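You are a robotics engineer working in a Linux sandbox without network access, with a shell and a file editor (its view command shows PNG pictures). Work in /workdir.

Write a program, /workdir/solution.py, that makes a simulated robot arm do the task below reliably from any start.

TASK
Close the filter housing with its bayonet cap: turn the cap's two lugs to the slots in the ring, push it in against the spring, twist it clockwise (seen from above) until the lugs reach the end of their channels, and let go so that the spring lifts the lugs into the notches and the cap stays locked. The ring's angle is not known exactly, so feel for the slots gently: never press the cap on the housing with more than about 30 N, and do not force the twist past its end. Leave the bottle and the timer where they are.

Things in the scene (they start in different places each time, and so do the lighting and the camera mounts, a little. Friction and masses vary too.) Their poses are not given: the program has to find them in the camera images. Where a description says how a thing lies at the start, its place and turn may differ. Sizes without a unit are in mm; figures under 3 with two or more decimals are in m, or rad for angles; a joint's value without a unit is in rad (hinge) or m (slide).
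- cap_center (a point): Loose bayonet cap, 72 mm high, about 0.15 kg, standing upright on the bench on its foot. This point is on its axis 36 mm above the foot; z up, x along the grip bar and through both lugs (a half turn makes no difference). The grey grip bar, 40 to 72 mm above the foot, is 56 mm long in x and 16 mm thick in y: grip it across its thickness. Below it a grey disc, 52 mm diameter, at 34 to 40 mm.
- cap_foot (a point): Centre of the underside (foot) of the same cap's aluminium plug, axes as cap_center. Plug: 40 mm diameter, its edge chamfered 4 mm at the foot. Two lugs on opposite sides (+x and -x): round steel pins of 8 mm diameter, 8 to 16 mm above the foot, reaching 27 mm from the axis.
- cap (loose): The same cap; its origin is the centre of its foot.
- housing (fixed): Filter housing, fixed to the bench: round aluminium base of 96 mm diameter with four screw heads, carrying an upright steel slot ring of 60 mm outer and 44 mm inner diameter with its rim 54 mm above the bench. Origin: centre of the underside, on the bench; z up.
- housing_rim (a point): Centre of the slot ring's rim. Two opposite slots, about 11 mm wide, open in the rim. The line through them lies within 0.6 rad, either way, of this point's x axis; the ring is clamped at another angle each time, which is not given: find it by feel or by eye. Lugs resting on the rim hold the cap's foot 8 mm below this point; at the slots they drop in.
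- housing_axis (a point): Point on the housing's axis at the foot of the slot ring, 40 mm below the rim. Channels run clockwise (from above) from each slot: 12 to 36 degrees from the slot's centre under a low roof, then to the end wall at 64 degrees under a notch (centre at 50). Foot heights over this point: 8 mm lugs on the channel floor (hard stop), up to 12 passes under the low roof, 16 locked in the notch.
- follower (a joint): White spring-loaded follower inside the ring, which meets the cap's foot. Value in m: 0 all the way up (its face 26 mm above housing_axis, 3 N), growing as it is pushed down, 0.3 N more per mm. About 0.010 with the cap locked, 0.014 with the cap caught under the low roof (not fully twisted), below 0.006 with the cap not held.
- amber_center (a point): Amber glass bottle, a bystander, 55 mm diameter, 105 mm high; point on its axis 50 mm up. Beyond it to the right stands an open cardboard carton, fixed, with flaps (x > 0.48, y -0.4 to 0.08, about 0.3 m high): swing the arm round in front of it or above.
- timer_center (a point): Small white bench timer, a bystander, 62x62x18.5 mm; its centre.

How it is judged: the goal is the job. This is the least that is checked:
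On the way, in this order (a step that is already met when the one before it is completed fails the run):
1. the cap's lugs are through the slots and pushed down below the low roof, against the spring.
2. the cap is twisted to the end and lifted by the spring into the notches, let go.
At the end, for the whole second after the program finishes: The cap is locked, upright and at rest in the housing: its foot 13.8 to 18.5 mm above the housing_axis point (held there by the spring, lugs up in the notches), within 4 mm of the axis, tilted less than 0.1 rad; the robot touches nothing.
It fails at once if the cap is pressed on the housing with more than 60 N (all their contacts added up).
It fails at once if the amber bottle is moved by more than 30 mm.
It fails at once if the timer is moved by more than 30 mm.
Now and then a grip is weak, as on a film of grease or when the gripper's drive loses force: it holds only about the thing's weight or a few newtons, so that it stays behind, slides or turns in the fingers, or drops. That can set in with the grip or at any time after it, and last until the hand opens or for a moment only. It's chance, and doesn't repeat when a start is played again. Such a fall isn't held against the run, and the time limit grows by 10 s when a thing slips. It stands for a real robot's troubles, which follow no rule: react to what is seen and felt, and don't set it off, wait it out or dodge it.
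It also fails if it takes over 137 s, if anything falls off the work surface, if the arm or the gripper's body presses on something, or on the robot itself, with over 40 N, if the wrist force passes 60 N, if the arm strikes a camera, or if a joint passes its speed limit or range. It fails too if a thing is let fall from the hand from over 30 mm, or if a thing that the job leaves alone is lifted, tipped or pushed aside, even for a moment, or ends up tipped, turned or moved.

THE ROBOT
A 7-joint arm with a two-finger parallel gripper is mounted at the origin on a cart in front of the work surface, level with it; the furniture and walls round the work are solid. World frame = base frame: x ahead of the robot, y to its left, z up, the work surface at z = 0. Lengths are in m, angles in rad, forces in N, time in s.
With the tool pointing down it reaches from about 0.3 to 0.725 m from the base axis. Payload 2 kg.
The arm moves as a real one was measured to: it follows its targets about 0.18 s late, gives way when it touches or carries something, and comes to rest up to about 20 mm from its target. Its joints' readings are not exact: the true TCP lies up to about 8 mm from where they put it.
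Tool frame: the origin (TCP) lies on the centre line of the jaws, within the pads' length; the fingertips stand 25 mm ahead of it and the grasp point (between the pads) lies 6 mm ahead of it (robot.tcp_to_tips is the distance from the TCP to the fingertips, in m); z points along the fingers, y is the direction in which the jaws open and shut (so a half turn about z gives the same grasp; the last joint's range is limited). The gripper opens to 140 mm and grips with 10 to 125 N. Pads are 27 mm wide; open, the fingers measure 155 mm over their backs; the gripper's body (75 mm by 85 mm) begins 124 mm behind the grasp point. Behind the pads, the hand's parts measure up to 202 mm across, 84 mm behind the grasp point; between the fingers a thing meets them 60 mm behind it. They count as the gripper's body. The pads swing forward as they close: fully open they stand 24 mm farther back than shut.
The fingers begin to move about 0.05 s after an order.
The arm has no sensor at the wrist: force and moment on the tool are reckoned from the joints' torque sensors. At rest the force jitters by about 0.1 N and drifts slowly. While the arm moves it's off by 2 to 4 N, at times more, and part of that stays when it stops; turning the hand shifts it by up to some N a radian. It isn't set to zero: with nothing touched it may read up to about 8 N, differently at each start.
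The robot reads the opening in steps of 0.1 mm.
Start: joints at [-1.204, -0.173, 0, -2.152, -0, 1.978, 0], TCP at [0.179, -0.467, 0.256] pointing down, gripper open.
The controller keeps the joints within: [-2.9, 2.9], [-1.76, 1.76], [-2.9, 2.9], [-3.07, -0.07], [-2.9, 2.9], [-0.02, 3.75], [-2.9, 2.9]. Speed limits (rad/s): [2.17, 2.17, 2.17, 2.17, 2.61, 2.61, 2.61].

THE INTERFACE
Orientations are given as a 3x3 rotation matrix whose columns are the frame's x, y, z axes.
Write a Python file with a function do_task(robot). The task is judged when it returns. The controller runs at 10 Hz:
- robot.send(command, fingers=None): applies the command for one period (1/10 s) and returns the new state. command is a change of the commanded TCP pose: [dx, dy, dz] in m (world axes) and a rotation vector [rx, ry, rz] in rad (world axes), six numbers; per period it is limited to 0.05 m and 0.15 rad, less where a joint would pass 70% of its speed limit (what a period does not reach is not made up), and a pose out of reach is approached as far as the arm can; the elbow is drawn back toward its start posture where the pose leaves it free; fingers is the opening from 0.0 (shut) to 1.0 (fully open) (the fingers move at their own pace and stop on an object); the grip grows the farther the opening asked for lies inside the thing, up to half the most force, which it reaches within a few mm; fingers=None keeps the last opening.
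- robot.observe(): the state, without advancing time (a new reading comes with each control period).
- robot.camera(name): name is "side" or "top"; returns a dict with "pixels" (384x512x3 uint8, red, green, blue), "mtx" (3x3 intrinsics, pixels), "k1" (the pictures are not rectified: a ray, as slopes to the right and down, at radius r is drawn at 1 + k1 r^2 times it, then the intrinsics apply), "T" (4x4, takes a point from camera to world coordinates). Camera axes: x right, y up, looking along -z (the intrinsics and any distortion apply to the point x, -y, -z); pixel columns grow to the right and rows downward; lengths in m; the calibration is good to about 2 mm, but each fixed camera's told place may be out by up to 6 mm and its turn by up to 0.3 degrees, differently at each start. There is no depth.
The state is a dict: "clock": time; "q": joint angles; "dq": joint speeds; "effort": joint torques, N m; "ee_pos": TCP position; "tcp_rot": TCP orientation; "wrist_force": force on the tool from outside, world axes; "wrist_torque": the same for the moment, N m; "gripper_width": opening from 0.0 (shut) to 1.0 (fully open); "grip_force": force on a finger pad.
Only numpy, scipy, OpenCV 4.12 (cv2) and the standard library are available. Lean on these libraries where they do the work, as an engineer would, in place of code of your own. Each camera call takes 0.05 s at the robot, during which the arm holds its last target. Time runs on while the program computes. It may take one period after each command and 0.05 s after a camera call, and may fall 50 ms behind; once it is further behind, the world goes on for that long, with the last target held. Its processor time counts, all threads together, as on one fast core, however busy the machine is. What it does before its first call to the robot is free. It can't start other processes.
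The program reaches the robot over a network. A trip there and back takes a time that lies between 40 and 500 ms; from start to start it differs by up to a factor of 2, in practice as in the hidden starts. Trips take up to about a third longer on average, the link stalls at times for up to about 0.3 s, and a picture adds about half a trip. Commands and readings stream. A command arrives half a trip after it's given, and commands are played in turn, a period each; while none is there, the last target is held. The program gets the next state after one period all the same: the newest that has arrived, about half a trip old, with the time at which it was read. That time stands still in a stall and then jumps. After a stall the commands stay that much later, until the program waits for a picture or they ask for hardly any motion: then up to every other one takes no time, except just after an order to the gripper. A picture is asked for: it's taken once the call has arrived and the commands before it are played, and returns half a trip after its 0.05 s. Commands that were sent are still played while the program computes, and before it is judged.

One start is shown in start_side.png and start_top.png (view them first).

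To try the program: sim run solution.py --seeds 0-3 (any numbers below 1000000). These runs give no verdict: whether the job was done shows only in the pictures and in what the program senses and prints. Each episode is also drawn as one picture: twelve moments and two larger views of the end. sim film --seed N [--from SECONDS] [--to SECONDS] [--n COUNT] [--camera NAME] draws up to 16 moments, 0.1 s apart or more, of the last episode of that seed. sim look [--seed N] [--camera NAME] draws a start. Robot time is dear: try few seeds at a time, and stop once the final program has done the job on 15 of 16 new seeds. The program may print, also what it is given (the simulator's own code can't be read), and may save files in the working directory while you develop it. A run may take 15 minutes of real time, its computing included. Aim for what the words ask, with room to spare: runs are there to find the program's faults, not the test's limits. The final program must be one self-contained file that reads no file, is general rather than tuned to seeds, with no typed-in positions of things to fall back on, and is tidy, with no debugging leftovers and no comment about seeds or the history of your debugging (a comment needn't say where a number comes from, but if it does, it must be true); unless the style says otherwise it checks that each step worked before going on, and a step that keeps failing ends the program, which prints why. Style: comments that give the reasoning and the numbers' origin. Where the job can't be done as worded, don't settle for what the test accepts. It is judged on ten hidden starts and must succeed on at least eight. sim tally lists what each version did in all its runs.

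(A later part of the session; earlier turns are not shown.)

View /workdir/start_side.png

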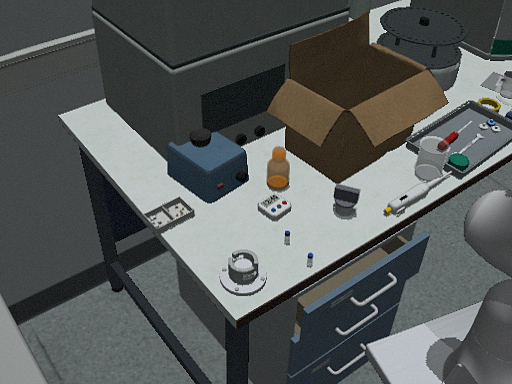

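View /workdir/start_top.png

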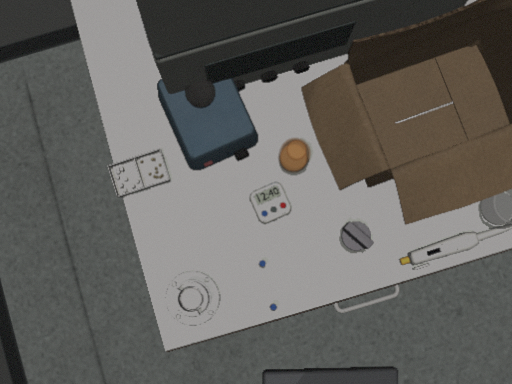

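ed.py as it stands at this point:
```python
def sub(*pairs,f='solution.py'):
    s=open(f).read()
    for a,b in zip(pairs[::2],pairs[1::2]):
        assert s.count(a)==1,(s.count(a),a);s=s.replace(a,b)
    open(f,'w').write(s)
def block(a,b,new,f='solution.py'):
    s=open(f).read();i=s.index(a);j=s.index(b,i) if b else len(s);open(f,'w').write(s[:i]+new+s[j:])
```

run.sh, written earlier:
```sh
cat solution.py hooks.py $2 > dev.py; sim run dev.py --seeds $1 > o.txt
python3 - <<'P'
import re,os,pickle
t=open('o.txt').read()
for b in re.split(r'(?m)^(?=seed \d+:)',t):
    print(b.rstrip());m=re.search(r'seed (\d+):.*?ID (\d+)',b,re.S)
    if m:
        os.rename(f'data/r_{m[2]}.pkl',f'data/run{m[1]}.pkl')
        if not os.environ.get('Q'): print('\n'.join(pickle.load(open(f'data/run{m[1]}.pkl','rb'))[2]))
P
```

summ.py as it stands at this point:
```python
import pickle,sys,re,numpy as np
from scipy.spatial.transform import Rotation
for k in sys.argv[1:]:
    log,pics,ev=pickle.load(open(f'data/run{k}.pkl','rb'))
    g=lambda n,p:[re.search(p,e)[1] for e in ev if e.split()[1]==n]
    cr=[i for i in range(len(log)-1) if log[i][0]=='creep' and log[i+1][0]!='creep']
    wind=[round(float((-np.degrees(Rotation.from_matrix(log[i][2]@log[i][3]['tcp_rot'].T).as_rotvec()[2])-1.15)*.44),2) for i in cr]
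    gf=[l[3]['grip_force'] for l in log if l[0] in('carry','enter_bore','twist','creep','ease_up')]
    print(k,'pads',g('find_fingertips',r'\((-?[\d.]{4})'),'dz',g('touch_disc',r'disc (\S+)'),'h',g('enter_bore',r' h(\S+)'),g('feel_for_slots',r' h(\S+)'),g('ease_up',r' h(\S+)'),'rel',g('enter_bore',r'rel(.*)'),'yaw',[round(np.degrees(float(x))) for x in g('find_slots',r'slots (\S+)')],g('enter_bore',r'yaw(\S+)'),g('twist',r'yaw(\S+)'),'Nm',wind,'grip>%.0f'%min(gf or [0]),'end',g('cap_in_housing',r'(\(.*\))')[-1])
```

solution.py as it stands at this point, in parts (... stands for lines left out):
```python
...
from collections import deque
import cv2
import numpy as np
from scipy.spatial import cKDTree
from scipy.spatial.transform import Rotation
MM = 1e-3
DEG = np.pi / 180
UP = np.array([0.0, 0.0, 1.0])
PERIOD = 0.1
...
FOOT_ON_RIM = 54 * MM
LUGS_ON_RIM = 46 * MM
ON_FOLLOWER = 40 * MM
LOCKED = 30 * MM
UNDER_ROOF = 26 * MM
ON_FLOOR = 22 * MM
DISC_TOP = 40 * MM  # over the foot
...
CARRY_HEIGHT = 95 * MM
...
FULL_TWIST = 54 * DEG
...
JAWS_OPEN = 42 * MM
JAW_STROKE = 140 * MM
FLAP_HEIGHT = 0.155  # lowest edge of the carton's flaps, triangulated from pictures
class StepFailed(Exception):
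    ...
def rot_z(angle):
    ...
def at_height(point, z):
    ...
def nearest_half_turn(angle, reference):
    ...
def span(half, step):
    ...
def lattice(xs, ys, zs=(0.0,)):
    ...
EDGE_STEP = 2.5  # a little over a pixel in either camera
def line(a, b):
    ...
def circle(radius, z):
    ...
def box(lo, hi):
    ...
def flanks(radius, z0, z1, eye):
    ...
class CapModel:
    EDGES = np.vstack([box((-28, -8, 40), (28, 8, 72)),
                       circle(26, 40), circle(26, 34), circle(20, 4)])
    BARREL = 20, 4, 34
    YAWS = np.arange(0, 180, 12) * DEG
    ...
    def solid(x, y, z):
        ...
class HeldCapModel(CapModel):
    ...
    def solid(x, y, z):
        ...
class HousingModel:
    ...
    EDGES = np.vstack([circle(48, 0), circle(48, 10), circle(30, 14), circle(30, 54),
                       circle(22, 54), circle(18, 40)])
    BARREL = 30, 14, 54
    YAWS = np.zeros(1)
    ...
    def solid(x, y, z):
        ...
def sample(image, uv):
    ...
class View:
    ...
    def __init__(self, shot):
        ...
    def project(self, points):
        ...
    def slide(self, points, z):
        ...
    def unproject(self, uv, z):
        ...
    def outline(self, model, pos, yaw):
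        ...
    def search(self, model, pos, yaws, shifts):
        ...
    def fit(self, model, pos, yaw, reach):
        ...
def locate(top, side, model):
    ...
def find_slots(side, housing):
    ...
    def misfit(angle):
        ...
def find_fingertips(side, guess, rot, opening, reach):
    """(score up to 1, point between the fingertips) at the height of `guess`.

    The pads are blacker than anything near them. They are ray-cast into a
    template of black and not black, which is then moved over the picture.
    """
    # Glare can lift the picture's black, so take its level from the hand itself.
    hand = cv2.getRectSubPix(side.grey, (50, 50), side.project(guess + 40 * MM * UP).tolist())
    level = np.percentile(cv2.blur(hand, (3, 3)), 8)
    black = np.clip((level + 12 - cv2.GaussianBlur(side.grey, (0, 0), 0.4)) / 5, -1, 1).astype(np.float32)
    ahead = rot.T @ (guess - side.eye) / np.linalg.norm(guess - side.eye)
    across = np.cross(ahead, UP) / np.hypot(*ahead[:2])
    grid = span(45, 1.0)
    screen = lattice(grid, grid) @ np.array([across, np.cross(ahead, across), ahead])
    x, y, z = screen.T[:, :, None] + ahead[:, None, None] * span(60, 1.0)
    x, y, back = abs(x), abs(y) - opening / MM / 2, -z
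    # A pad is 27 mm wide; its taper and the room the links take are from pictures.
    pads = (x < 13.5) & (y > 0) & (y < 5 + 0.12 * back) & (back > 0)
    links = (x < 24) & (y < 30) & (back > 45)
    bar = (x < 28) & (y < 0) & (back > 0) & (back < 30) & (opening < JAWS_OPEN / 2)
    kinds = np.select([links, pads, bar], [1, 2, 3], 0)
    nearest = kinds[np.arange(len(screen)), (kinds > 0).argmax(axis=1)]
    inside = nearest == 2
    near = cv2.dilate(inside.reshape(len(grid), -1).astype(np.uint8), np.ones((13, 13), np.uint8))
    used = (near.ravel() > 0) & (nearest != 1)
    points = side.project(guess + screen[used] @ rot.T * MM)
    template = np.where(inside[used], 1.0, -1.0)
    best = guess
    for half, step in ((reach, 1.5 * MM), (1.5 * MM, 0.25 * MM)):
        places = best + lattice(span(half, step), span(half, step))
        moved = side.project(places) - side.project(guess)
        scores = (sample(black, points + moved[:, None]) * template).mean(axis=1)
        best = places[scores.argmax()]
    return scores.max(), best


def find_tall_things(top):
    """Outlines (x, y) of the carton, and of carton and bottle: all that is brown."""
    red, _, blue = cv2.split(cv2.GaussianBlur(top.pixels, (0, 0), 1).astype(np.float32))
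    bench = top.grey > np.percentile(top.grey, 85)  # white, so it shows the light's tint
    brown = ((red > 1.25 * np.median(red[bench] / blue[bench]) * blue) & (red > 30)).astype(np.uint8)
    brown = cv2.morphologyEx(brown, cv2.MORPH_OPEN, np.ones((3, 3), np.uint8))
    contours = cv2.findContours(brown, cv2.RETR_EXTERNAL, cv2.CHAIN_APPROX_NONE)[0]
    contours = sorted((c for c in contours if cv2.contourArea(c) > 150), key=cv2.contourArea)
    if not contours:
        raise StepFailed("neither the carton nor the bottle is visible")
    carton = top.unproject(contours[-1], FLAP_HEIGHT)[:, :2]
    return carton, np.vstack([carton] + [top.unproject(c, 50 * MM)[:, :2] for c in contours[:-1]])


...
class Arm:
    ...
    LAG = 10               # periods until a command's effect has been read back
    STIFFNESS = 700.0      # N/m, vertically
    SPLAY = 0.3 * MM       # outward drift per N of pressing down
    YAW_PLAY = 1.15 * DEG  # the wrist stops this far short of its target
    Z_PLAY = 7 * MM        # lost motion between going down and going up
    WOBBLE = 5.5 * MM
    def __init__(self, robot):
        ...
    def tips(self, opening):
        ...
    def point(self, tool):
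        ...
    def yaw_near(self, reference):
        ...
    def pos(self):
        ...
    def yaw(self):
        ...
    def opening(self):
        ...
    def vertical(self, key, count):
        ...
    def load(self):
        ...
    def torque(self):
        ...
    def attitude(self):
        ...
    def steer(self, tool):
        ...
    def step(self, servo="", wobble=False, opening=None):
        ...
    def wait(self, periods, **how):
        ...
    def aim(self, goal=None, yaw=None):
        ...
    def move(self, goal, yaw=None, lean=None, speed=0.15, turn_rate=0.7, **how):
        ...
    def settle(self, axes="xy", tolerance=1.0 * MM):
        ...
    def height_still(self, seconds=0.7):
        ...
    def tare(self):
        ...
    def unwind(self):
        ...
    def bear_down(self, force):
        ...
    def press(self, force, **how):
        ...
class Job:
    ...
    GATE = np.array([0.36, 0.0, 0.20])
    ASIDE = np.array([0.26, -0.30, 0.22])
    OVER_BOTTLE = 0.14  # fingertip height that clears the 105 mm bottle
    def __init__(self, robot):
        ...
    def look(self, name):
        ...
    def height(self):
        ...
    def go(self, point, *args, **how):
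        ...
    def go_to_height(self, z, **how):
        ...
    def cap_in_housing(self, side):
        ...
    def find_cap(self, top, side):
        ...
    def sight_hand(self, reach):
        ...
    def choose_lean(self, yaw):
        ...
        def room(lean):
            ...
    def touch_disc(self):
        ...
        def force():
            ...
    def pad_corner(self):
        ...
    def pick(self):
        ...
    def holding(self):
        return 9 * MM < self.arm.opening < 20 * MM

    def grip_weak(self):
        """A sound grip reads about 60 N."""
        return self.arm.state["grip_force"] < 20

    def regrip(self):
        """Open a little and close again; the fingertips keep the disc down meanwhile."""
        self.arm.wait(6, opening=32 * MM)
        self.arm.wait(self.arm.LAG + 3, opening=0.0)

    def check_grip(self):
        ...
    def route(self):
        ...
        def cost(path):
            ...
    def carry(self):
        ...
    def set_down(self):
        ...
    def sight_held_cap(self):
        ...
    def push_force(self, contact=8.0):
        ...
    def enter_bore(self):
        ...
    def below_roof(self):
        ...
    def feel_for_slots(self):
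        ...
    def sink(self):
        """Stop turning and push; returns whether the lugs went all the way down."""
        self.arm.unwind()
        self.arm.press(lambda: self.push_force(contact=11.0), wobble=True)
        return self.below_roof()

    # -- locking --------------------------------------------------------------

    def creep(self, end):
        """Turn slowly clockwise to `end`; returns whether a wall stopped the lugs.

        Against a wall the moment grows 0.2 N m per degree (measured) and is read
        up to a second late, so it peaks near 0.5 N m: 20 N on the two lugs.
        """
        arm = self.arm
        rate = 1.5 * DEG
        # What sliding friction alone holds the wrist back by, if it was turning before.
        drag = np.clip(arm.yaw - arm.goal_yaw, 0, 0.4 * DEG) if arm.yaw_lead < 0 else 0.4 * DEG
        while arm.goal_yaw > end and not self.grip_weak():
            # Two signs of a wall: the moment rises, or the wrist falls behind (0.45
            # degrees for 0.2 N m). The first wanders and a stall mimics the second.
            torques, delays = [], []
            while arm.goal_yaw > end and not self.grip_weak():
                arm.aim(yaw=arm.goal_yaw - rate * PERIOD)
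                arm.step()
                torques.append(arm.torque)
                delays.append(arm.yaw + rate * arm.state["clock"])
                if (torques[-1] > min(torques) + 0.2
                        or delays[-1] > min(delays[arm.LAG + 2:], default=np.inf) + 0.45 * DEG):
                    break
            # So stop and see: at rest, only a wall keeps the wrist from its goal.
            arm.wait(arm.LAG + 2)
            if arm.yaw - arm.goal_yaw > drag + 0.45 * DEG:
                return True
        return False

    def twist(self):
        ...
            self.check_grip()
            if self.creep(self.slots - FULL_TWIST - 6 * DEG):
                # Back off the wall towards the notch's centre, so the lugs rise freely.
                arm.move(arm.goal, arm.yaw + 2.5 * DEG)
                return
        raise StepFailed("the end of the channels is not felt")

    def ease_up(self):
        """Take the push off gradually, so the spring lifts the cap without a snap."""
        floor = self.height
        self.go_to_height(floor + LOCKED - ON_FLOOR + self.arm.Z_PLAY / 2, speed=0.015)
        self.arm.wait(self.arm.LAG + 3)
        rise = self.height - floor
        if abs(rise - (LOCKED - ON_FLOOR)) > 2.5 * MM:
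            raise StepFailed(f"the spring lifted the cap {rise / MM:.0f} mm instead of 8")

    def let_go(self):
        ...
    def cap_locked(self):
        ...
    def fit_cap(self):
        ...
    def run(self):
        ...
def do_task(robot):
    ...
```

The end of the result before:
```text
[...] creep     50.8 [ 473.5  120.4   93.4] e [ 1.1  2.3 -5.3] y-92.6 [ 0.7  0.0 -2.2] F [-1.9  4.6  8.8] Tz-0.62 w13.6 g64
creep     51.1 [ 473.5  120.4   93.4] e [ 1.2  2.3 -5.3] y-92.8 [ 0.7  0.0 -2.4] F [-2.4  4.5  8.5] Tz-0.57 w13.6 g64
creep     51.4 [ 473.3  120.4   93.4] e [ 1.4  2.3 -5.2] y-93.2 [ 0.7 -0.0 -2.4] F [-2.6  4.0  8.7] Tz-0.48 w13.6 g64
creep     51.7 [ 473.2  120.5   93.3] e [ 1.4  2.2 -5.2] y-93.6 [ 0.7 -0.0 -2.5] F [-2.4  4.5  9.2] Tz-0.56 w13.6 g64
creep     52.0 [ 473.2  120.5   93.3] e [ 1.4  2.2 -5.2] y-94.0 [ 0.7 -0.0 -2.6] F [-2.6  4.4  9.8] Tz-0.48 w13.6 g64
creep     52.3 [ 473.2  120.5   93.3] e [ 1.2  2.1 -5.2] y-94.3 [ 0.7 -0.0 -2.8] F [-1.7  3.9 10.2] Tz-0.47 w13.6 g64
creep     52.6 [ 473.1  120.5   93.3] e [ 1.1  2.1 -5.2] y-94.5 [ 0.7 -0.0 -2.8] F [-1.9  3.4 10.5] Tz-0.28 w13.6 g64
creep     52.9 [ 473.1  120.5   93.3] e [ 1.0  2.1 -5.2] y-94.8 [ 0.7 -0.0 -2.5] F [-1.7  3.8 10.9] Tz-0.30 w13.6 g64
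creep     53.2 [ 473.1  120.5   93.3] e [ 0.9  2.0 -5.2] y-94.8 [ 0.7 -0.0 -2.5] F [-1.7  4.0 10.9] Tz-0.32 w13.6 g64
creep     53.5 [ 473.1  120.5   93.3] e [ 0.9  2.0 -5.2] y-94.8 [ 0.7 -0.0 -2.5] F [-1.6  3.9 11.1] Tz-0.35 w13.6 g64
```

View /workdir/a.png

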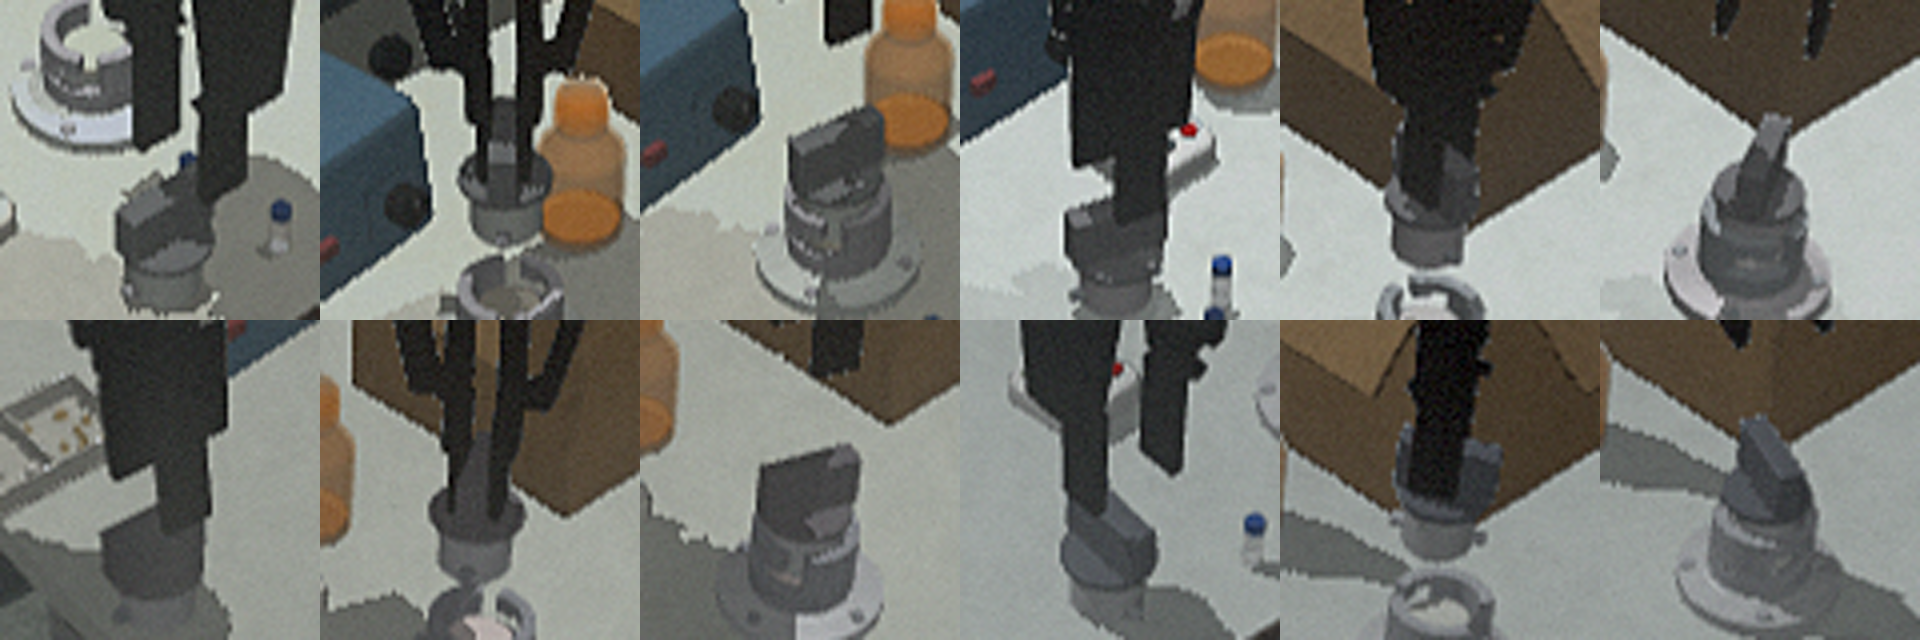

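```bash
cd /workdir; python3 - <<'E'
from ed import *
block("    # Glare can lift","    ahead = rot.T","")
block("    best = guess\n","def find_tall_things",'''    grey = cv2.GaussianBlur(side.grey, (0, 0), 0.4)
    # Glare lifts the picture's black unevenly, so try thresholds from the hand's level up.
    hand = cv2.getRectSubPix(grey, (50, 50), side.project(guess + 40 * MM * UP).tolist())
    level = float(np.percentile(cv2.blur(hand, (3, 3)), 8))
    black = cv2.merge([np.clip((level + extra - grey) / 4, -1, 1) for extra in (9, 14, 20, 28)])
    best = guess
    for half, step in ((reach, 2 * MM), (1.5 * MM, 0.25 * MM)):
        places = best + lattice(span(half, step), span(half, step))
        moved = side.project(places) - side.project(guess)
        seen = sample(black, points + moved[:, None])
        scores = np.einsum("ijk,j->ik", seen, template).max(axis=1) / len(template)
        best = places[scores.argmax()]
    return scores.max(), best


''')
block("    def creep(","    def ease_up",'''    def creep(self, end, step):
        """Turn clockwise to `end` in steps; returns whether a wall stopped the lugs.

        The moment's reading wanders too much to tell. How far the wrist rests
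        behind its goal is a finer gauge: about 0.4 N m per degree. Against a wall
        each degree commanded adds 0.2 N m (both measured), or 8 N on the lugs.
        """
        arm = self.arm
        # Friction alone holds the wrist back by up to 0.4 degrees; once it has been
        # turning clockwise, the actual amount shows.
        drag = np.clip(arm.yaw - arm.goal_yaw, 0, 0.4 * DEG) if arm.yaw_lead < 0 else 0.4 * DEG

        def held_back():
            return arm.yaw - arm.goal_yaw > drag + 0.35 * DEG

        while arm.goal_yaw > end and not self.grip_weak():
            arm.aim(yaw=arm.goal_yaw - step)
            # A free wrist soon catches up; the full wait outlasts a stall of the link.
            for waited in range(arm.LAG + 7):
                arm.step()
                if waited >= 7 and not held_back():
                    break
            else:
                return True
        return False

    def twist(self):
        """Turn the lugs along the channel floor until the end wall is felt."""
        arm = self.arm
        arm.unwind()
        # Keep just enough push to hold the spring down.
        arm.move(at_height(arm.goal, arm.pos[2] - 10 * MM), speed=0.04)
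        if self.grip_weak():
            self.regrip()
        # Lugs that are too high would meet the roof's edge within a few degrees.
        if self.creep(self.slots - 7 * DEG, 1.5 * DEG):
            raise StepFailed("the lugs do not pass under the low roof")
        self.check_firm()
        # The lugs' play in the slots leaves the wall uncertain by about 3 degrees.
        arm.move(arm.goal, self.slots - FULL_TWIST + 6 * DEG, turn_rate=15 * DEG)
        arm.wait(arm.LAG + 2)
        at_end = self.creep(self.slots - FULL_TWIST - 6 * DEG, 1.0 * DEG)
        self.check_firm()
        if not at_end:
            raise StepFailed("the end of the channels is not felt")
        # Back off the wall towards the notch's centre, so the lugs rise freely.
        arm.move(arm.goal, arm.yaw + 2 * DEG)

''')
sub("    def regrip(self):",'''    def check_firm(self):
        if self.grip_weak():
            raise StepFailed("the grip has lost its force")

    def regrip(self):''',"template = np.where(inside[used], 1.0, -1.0)","template = np.where(inside[used], 1, -1).astype(np.float32)")
E
cat > t7.py <<'E'
from solution import *
import pickle,time
for k in range(1,12):
    for n,c,s in pickle.load(open(f'data/run{k}.pkl','rb'))[1][2:4]:
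        w=s['gripper_width']*.14;tip=s['ee_pos']+(.0237 if w>.03 else .025)*s['tcp_rot'][:,2];t=time.time();sc,p=find_fingertips(View(c),tip,s['tcp_rot'],w,.024);print(k,'%.2f'%sc,((p-tip)*1e3).round(1),'%.2fs'%(time.time()-t),end=' | ')
    print()
E
python3 t7.py
cat > f_drop.py <<'E'
def FAULT(tag,f,J):
    j=J.get('j')
    if j and j.carrying and tag=='go' or 0<J.get('n',0)<30:
        J['n']=J.get('n',0)+1
        if J['n']==9: return .0175/.14
        if J['n']==14: return 0.
    return f
E
cat > f_slide.py <<'E'
def FAULT(tag,f,J):
    if tag=='carry' or 0<J.get('n',0)<30:
        J['n']=J.get('n',0)+1
        if J['n']==5: return .0163/.14
        if J['n']==6: return 0.
    return f
E
cat > f_slot.py <<'E'
_fs=find_slots
def find_slots(*a): return _fs(*a)+16*DEG
E
bash run.sh 15 f_drop.py; bash run.sh 13 f_slide.py;  bash run.sh 14 f_slot.py; python3 summ.py 13 14 15
```

```text
1 0.87 [-13.5   0.    0. ] 0.10s | 1 0.80 [-12.8  -0.8   0. ] 0.05s | 
2 0.90 [-3.5  5.5  0. ] 0.05s | 2 0.88 [-5.  10.7  0. ] 0.05s | 
3 0.87 [-4.  -3.5  0. ] 0.05s | 3 0.68 [-3.  -3.3  0. ] 0.05s | 
4 0.89 [-16.2   3.8   0. ] 0.05s | 4 0.90 [-15.    3.3   0. ] 0.05s | 
5 0.82 [-5.5 -4.2  0. ] 0.06s | 5 0.86 [-7.5 -1.8  0. ] 0.05s | 
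6 0.84 [ 0.5 -1.   0. ] 0.06s | 6 0.89 [-3.   2.3  0. ] 0.05s | 
7 0.83 [-8.2  3.5  0. ] 0.06s | 7 0.80 [-8.7  2.5  0. ] 0.05s | 
8 0.85 [ -7.5 -11.    0. ] 0.06s | 8 0.81 [-10.5  -9.    0. ] 0.05s | 
9 0.85 [-16.5   9.    0. ] 0.05s | 9 0.87 [-17.  16.   0.] 0.05s | 
10 0.83 [-10.5   5.    0. ] 0.05s | 10 0.81 [-12.5  10.5   0. ] 0.05s | 
11 0.86 [2.8 0.3 0. ] 0.05s | 11 0.89 [-0.5  4.5  0. ] 0.05s | 

seed 15: ran (36.03 s, 3.76 s of it while the program computed)
  peaks (forces smoothed over 0.04 s; joint_speed as a share of its limit): {'wrist_N': 4.09, 'joint_speed': 0.33}
  printed:
    Trying again: the bar is not between the jaws (0 mm apart).
    Giving up: the cap is not standing upright anywhere in view.
    ID 4344028
seed 15 drawn, picture: /workdir/pics/film_44_15.png
1 run
  1.3 locate (0.8211, [466.4 300.    0. ], [458.7 300.9   0. ], 0.0000)
  1.4 find_slots 0.6807
  2.9 locate (1.0477, [433.4  20.    0. ], [427.4  23.1   0. ], 1.9373)
  3.0 cap_in_housing (0.1939, [459.7 301.9  37. ], 1.7104) h231.1 yaw-69.0 F0.0 shift[-3.8  0.5  0. ] tool[ 0.   0.  23.7] rel[-283.8 -765.9]
  3.0 choose_lean 0.0000 h231.1 yaw-69.0 F0.0 shift[-3.8  0.5  0. ] tool[ 0.   0.  23.7] rel[-283.8 -765.9]
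 10.2 find_fingertips (0.8522, [413.   27.5  99. ])
 10.2 sight_hand (, [426.4  23.6  99. ]) h99.1 yaw113.0 F0.0 shift[-13.4   4.    0. ] tool[ 0.   0.  23.7] rel[ -45.7 -273.4]
 16.8 touch_disc 0.0030 h43.0 yaw112.4 F4.6 shift[-13.4   4.    0. ] tool[ 0.   0.  23.7] rel[ -28.4 -277.9]
 19.3 pick True h0.6 yaw112.4 F0.0 shift[-10.7   1.9  -3. ] tool[ 4.3 -0.  67.3] rel[ -24.9 -275.6]
 27.1 let_go  h169.6 yaw44.4 F0.0 shift[-10.7   1.9  -3. ] tool[ 0.   0.  23.7] rel[ 4.5 -3.8]
 27.7 cap_in_housing (0.2190, [459.7 301.9  22. ], 1.7453) h169.6 yaw44.4 F0.0 shift[-10.7   1.9  -3. ] tool[ 0.   0.  23.7] rel[ 4.5 -3.8]
 34.5 locate (0.5248, [638.6 129.4   0. ], [640.  126.6   0. ], 0.2269)
 34.5 cap_in_housing (0.1918, [459.7 301.9  37. ], 1.7104) h225.0 yaw-28.1 F0.0 shift[-10.7   1.9  -3. ] tool[ 0.   0.  23.7] rel[-193.9 -593.2]

seed 13: ran (112.51 s, 3.99 s of it while the program computed)
  peaks (forces smoothed over 0.04 s; joint_speed as a share of its limit): {'wrist_N': 21.83, 'joint_speed': 0.46}
  printed:
    Trying again: the lugs do not go down the slots.
    The cap is locked.
    ID 4546530
seed 13 drawn, picture: /workdir/pics/film_45_13.png
1 run
  1.3 locate (0.8183, [443.1 280.4   0. ], [434.  276.4   0. ], 0.0000)
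  1.4 find_slots -0.0175
  2.9 locate (0.9890, [441.1 122.5   0. ], [430.  119.1   0. ], 1.3701)
  3.0 cap_in_housing (0.1963, [434.  277.4  22. ], 2.9845) h231.1 yaw-69.0 F0.0 shift[-4.5 -2.   0. ] tool[ 0.   0.  23.7] rel[-259.7 -743.8]
  3.0 choose_lean 0.0000 h231.1 yaw-69.0 F0.0 shift[-4.5 -2.   0. ] tool[ 0.   0.  23.7] rel[-259.7 -743.8]
  9.5 find_fingertips (0.8763, [416.5 124.2  99.3])
  9.5 sight_hand (, [429.8 123.2  99.3]) h99.3 yaw80.4 F0.0 shift[-13.3   1.    0. ] tool[ 0.   0.  23.7] rel[ -17.5 -152.2]
 16.4 touch_disc 0.0029 h42.9 yaw79.8 F1.3 shift[-13.3   1.    0. ] tool[ 0.   0.  23.7] rel[  -1.4 -157.8]
 18.8 pick True h0.9 yaw79.8 F0.0 shift[-10.7  -0.6  -2.9] tool[-0.7 -0.  67.2] rel[   4.  -158.5]
 23.7 carry  h98.2 yaw11.5 F0.0 shift[-10.7  -0.6  -2.9] tool[-0.7 -0.  67.2] rel[  2.3 -27.6]
 24.7 find_fingertips (0.6542, [429.8 277.3 139.9])
 24.7 sight_hand (, [448.  275.2 142.7]) h97.6 yaw-1.3 F0.0 shift[-18.2   2.1  -2.9] tool[-0.7 -0.  67.2] rel[-4.7  1.7]
 24.7 sight_held_cap  h83.6 yaw-1.3 F0.0 shift[-18.2   2.1  -2.9] tool[-3.7  0.2 81.2] rel[-7.7  1.7]
 30.1 find_fingertips (0.6281, [443.6 276.4 141.9])
 30.1 sight_hand (, [463.2 274.6 144.7]) h85.6 yaw-1.6 F0.0 shift[-19.7   1.9  -2.9] tool[-3.7  0.2 81.2] rel[5.9 0.4]
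 30.1 sight_held_cap  h85.6 yaw-1.6 F0.0 shift[-19.7   1.9  -2.9] tool[-1.2  0.2 81.2] rel[8.4 0.3]
 40.3 find_fingertips (0.6771, [433.7 273.6 133.9])
 40.3 sight_hand (, [454.4 271.2 136.8]) h77.7 yaw-1.5 F0.0 shift[-20.7   2.4  -2.9] tool[-1.2  0.2 81.2] rel[-1.5 -2.6]
 40.3 sight_held_cap  h77.7 yaw-1.5 F0.0 shift[-20.7   2.4  -2.9] tool[ 0.3  0.7 81.2] rel[ 0.  -3.1]
 52.3 enter_bore  h35.4 yaw-1.6 F10.7 shift[-20.7   2.4  -2.9] tool[ 0.3  0.7 81.2] rel[-8.1  4.4]
 70.5 let_go  h156.2 yaw-28.5 F0.0 shift[-20.7   2.4  -2.9] tool[ 0.   0.  23.7] rel[14.7  7.1]
 71.2 cap_in_housing (0.7779, [435.  276.4  25. ], 2.6354) h156.2 yaw-28.5 F0.0 shift[-20.7   2.4  -2.9] tool[ 0.   0.  23.7] rel[14.7  7.1]
 77.3 locate (0.9568, [442.8 280.    0. ], [458.2 266.3   0. ], 2.6965)
 77.4 cap_in_housing (1.0285, [435.  276.4  25. ], 2.6354) h217.8 yaw-32.0 F0.0 shift[-20.7   2.4  -2.9] tool[ 0.   0.  23.7] rel[-149.4 -557.3]
 81.8 find_fingertips (0.8593, [458.9 265.4 123.9])
 81.8 sight_hand (, [466.6 269.3 126.8]) h123.9 yaw-27.0 F0.0 shift[-7.7 -3.9 -2.9] tool[ 0.   0.  23.7] rel[ 24.9 -11. ]
 92.3 pick False h24.4 yaw-27.2 F0.0 shift[-7.7 -3.9 -2.9] tool[ 2.5  0.  68.6] rel[1.7 2.3]
 95.0 creep False h20.1 yaw-27.2 F11.4 shift[-7.7 -3.9 -2.9] tool[ 2.5  0.  68.6] rel[1.4 2.6]
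104.4 creep True h20.6 yaw-55.3 F5.2 shift[-7.7 -3.9 -2.9] tool[ 2.5  0.  68.6] rel[1.  2.6]
104.6 twist  h20.6 yaw-55.3 F5.1 shift[-7.7 -3.9 -2.9] tool[ 2.5  0.  68.6] rel[1.  2.6]
107.5 ease_up  h28.4 yaw-53.2 F-1.1 shift[-7.7 -3.9 -2.9] tool[ 2.5  0.  68.6] rel[1.2 2.8]
110.3 let_go  h165.6 yaw-53.3 F0.0 shift[-7.7 -3.9 -2.9] tool[ 0.   0.  23.7] rel[4.3 7.8]
111.0 cap_in_housing (0.7959, [433.  277.4  30. ], 2.2166) h165.6 yaw-53.3 F0.0 shift[-7.7 -3.9 -2.9] tool[ 0.   0.  23.7] rel[4.3 7.8]

seed 14: ran (67.18 s, 2.31 s of it while the program computed)
  peaks (forces smoothed over 0.04 s; joint_speed as a share of its limit): {'wrist_N': 19.04, 'joint_speed': 0.3}
  printed:
    The cap is locked.
    ID 4306402
seed 14 drawn, picture: /workdir/pics/film_46_14.png
1 run
  1.2 locate (0.9490, [505.   50.6   0. ], [507.9  46.6   0. ], 0.0000)
  1.4 find_slots -0.2443
  2.9 locate (1.0705, [457.2 189.1   0. ], [460.3 185.7   0. ], 1.0210)
  3.0 cap_in_housing (0.1491, [506.9  47.6  22. ], 1.4312) h231.1 yaw-69.0 F0.0 shift[ 1.5 -2.   0. ] tool[ 0.   0.  23.7] rel[-327.7 -514. ]
  3.0 choose_lean 0.0000 h231.1 yaw-69.0 F0.0 shift[ 1.5 -2.   0. ] tool[ 0.   0.  23.7] rel[-327.7 -514. ]
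  9.2 find_fingertips (0.9128, [445.5 192.2  98.9])
  9.2 sight_hand (, [454.1 189.7  98.9]) h98.9 yaw60.4 F0.0 shift[-8.6  2.5  0. ] tool[ 0.   0.  23.7] rel[-62.4 145.6]
 16.4 touch_disc 0.0022 h42.2 yaw60.0 F5.7 shift[-8.6  2.5  0. ] tool[ 0.   0.  23.7] rel[-45.7 139.3]
 18.8 pick True h0.5 yaw60.0 F0.0 shift[-6.4  1.3 -2.2] tool[-3.4 -0.  68.7] rel[-42.2 136.2]
 23.7 carry  h97.0 yaw-12.1 F0.0 shift[-6.4  1.3 -2.2] tool[-3.4 -0.  68.7] rel[0.6 7.2]
 24.4 find_fingertips (0.8464, [514.   52.1 140.6])
 24.4 sight_hand (, [519.4  47.3 142.8]) h96.9 yaw-14.2 F0.0 shift[-5.4  4.8 -2.2] tool[-3.4 -0.  68.7] rel[3.1 7. ]
 24.4 sight_held_cap  h96.9 yaw-14.2 F0.0 shift[-5.4  4.8 -2.2] tool[-1.4  1.5 68.7] rel[4.7 5. ]
 29.1 enter_bore  h46.2 yaw-14.7 F8.9 shift[-5.4  4.8 -2.2] tool[-1.4  1.5 68.7] rel[1.6 0.9]
 42.2 feel_for_slots  h21.7 yaw-27.2 F17.9 shift[-5.4  4.8 -2.2] tool[-1.4  1.5 68.7] rel[1.  0.3]
 46.9 creep False h22.0 yaw-34.5 F11.3 shift[-5.4  4.8 -2.2] tool[-1.4  1.5 68.7] rel[1.1 0.9]
 59.1 creep True h21.9 yaw-83.4 F11.8 shift[-5.4  4.8 -2.2] tool[-1.4  1.5 68.7] rel[-1.9  1.8]
 59.4 twist  h21.9 yaw-83.4 F11.9 shift[-5.4  4.8 -2.2] tool[-1.4  1.5 68.7] rel[-1.9  1.8]
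 62.3 ease_up  h30.2 yaw-81.4 F2.1 shift[-5.4  4.8 -2.2] tool[-1.4  1.5 68.7] rel[-1.8  1.8]
 65.1 let_go  h172.7 yaw-81.3 F0.0 shift[-5.4  4.8 -2.2] tool[ 0.   0.  23.7] rel[9.3 1.5]
 65.7 cap_in_housing (0.8092, [507.9  46.6  29.5], 1.7628) h172.7 yaw-81.3 F0.0 shift[-5.4  4.8 -2.2] tool[ 0.   0.  23.7] rel[9.3 1.5]
13 pads ['0.87', '0.65', '0.62', '0.67', '0.85'] dz ['0.0029'] h ['35.4'] [] ['28.4'] rel ['[-8.1  4.4]'] yaw [-1] ['-1.6'] ['-55.3'] Nm [0.32] grip>1 end (0.7959, [433.  277.4  30. ], 2.2166)
14 pads ['0.91', '0.84'] dz ['0.0022'] h ['46.2'] ['21.7'] ['30.2'] rel ['[1.6 0.9]'] yaw [-14] ['-14.7'] ['-83.4'] Nm [0.09, 0.39] grip>63 end (0.8092, [507.9  46.6  29.5], 1.7628)
15 pads ['0.85'] dz ['0.0030'] h [] [] [] rel [] yaw [39] [] [] Nm [] grip>68 end (0.1918, [459.7 301.9  37. ], 1.7104)
```

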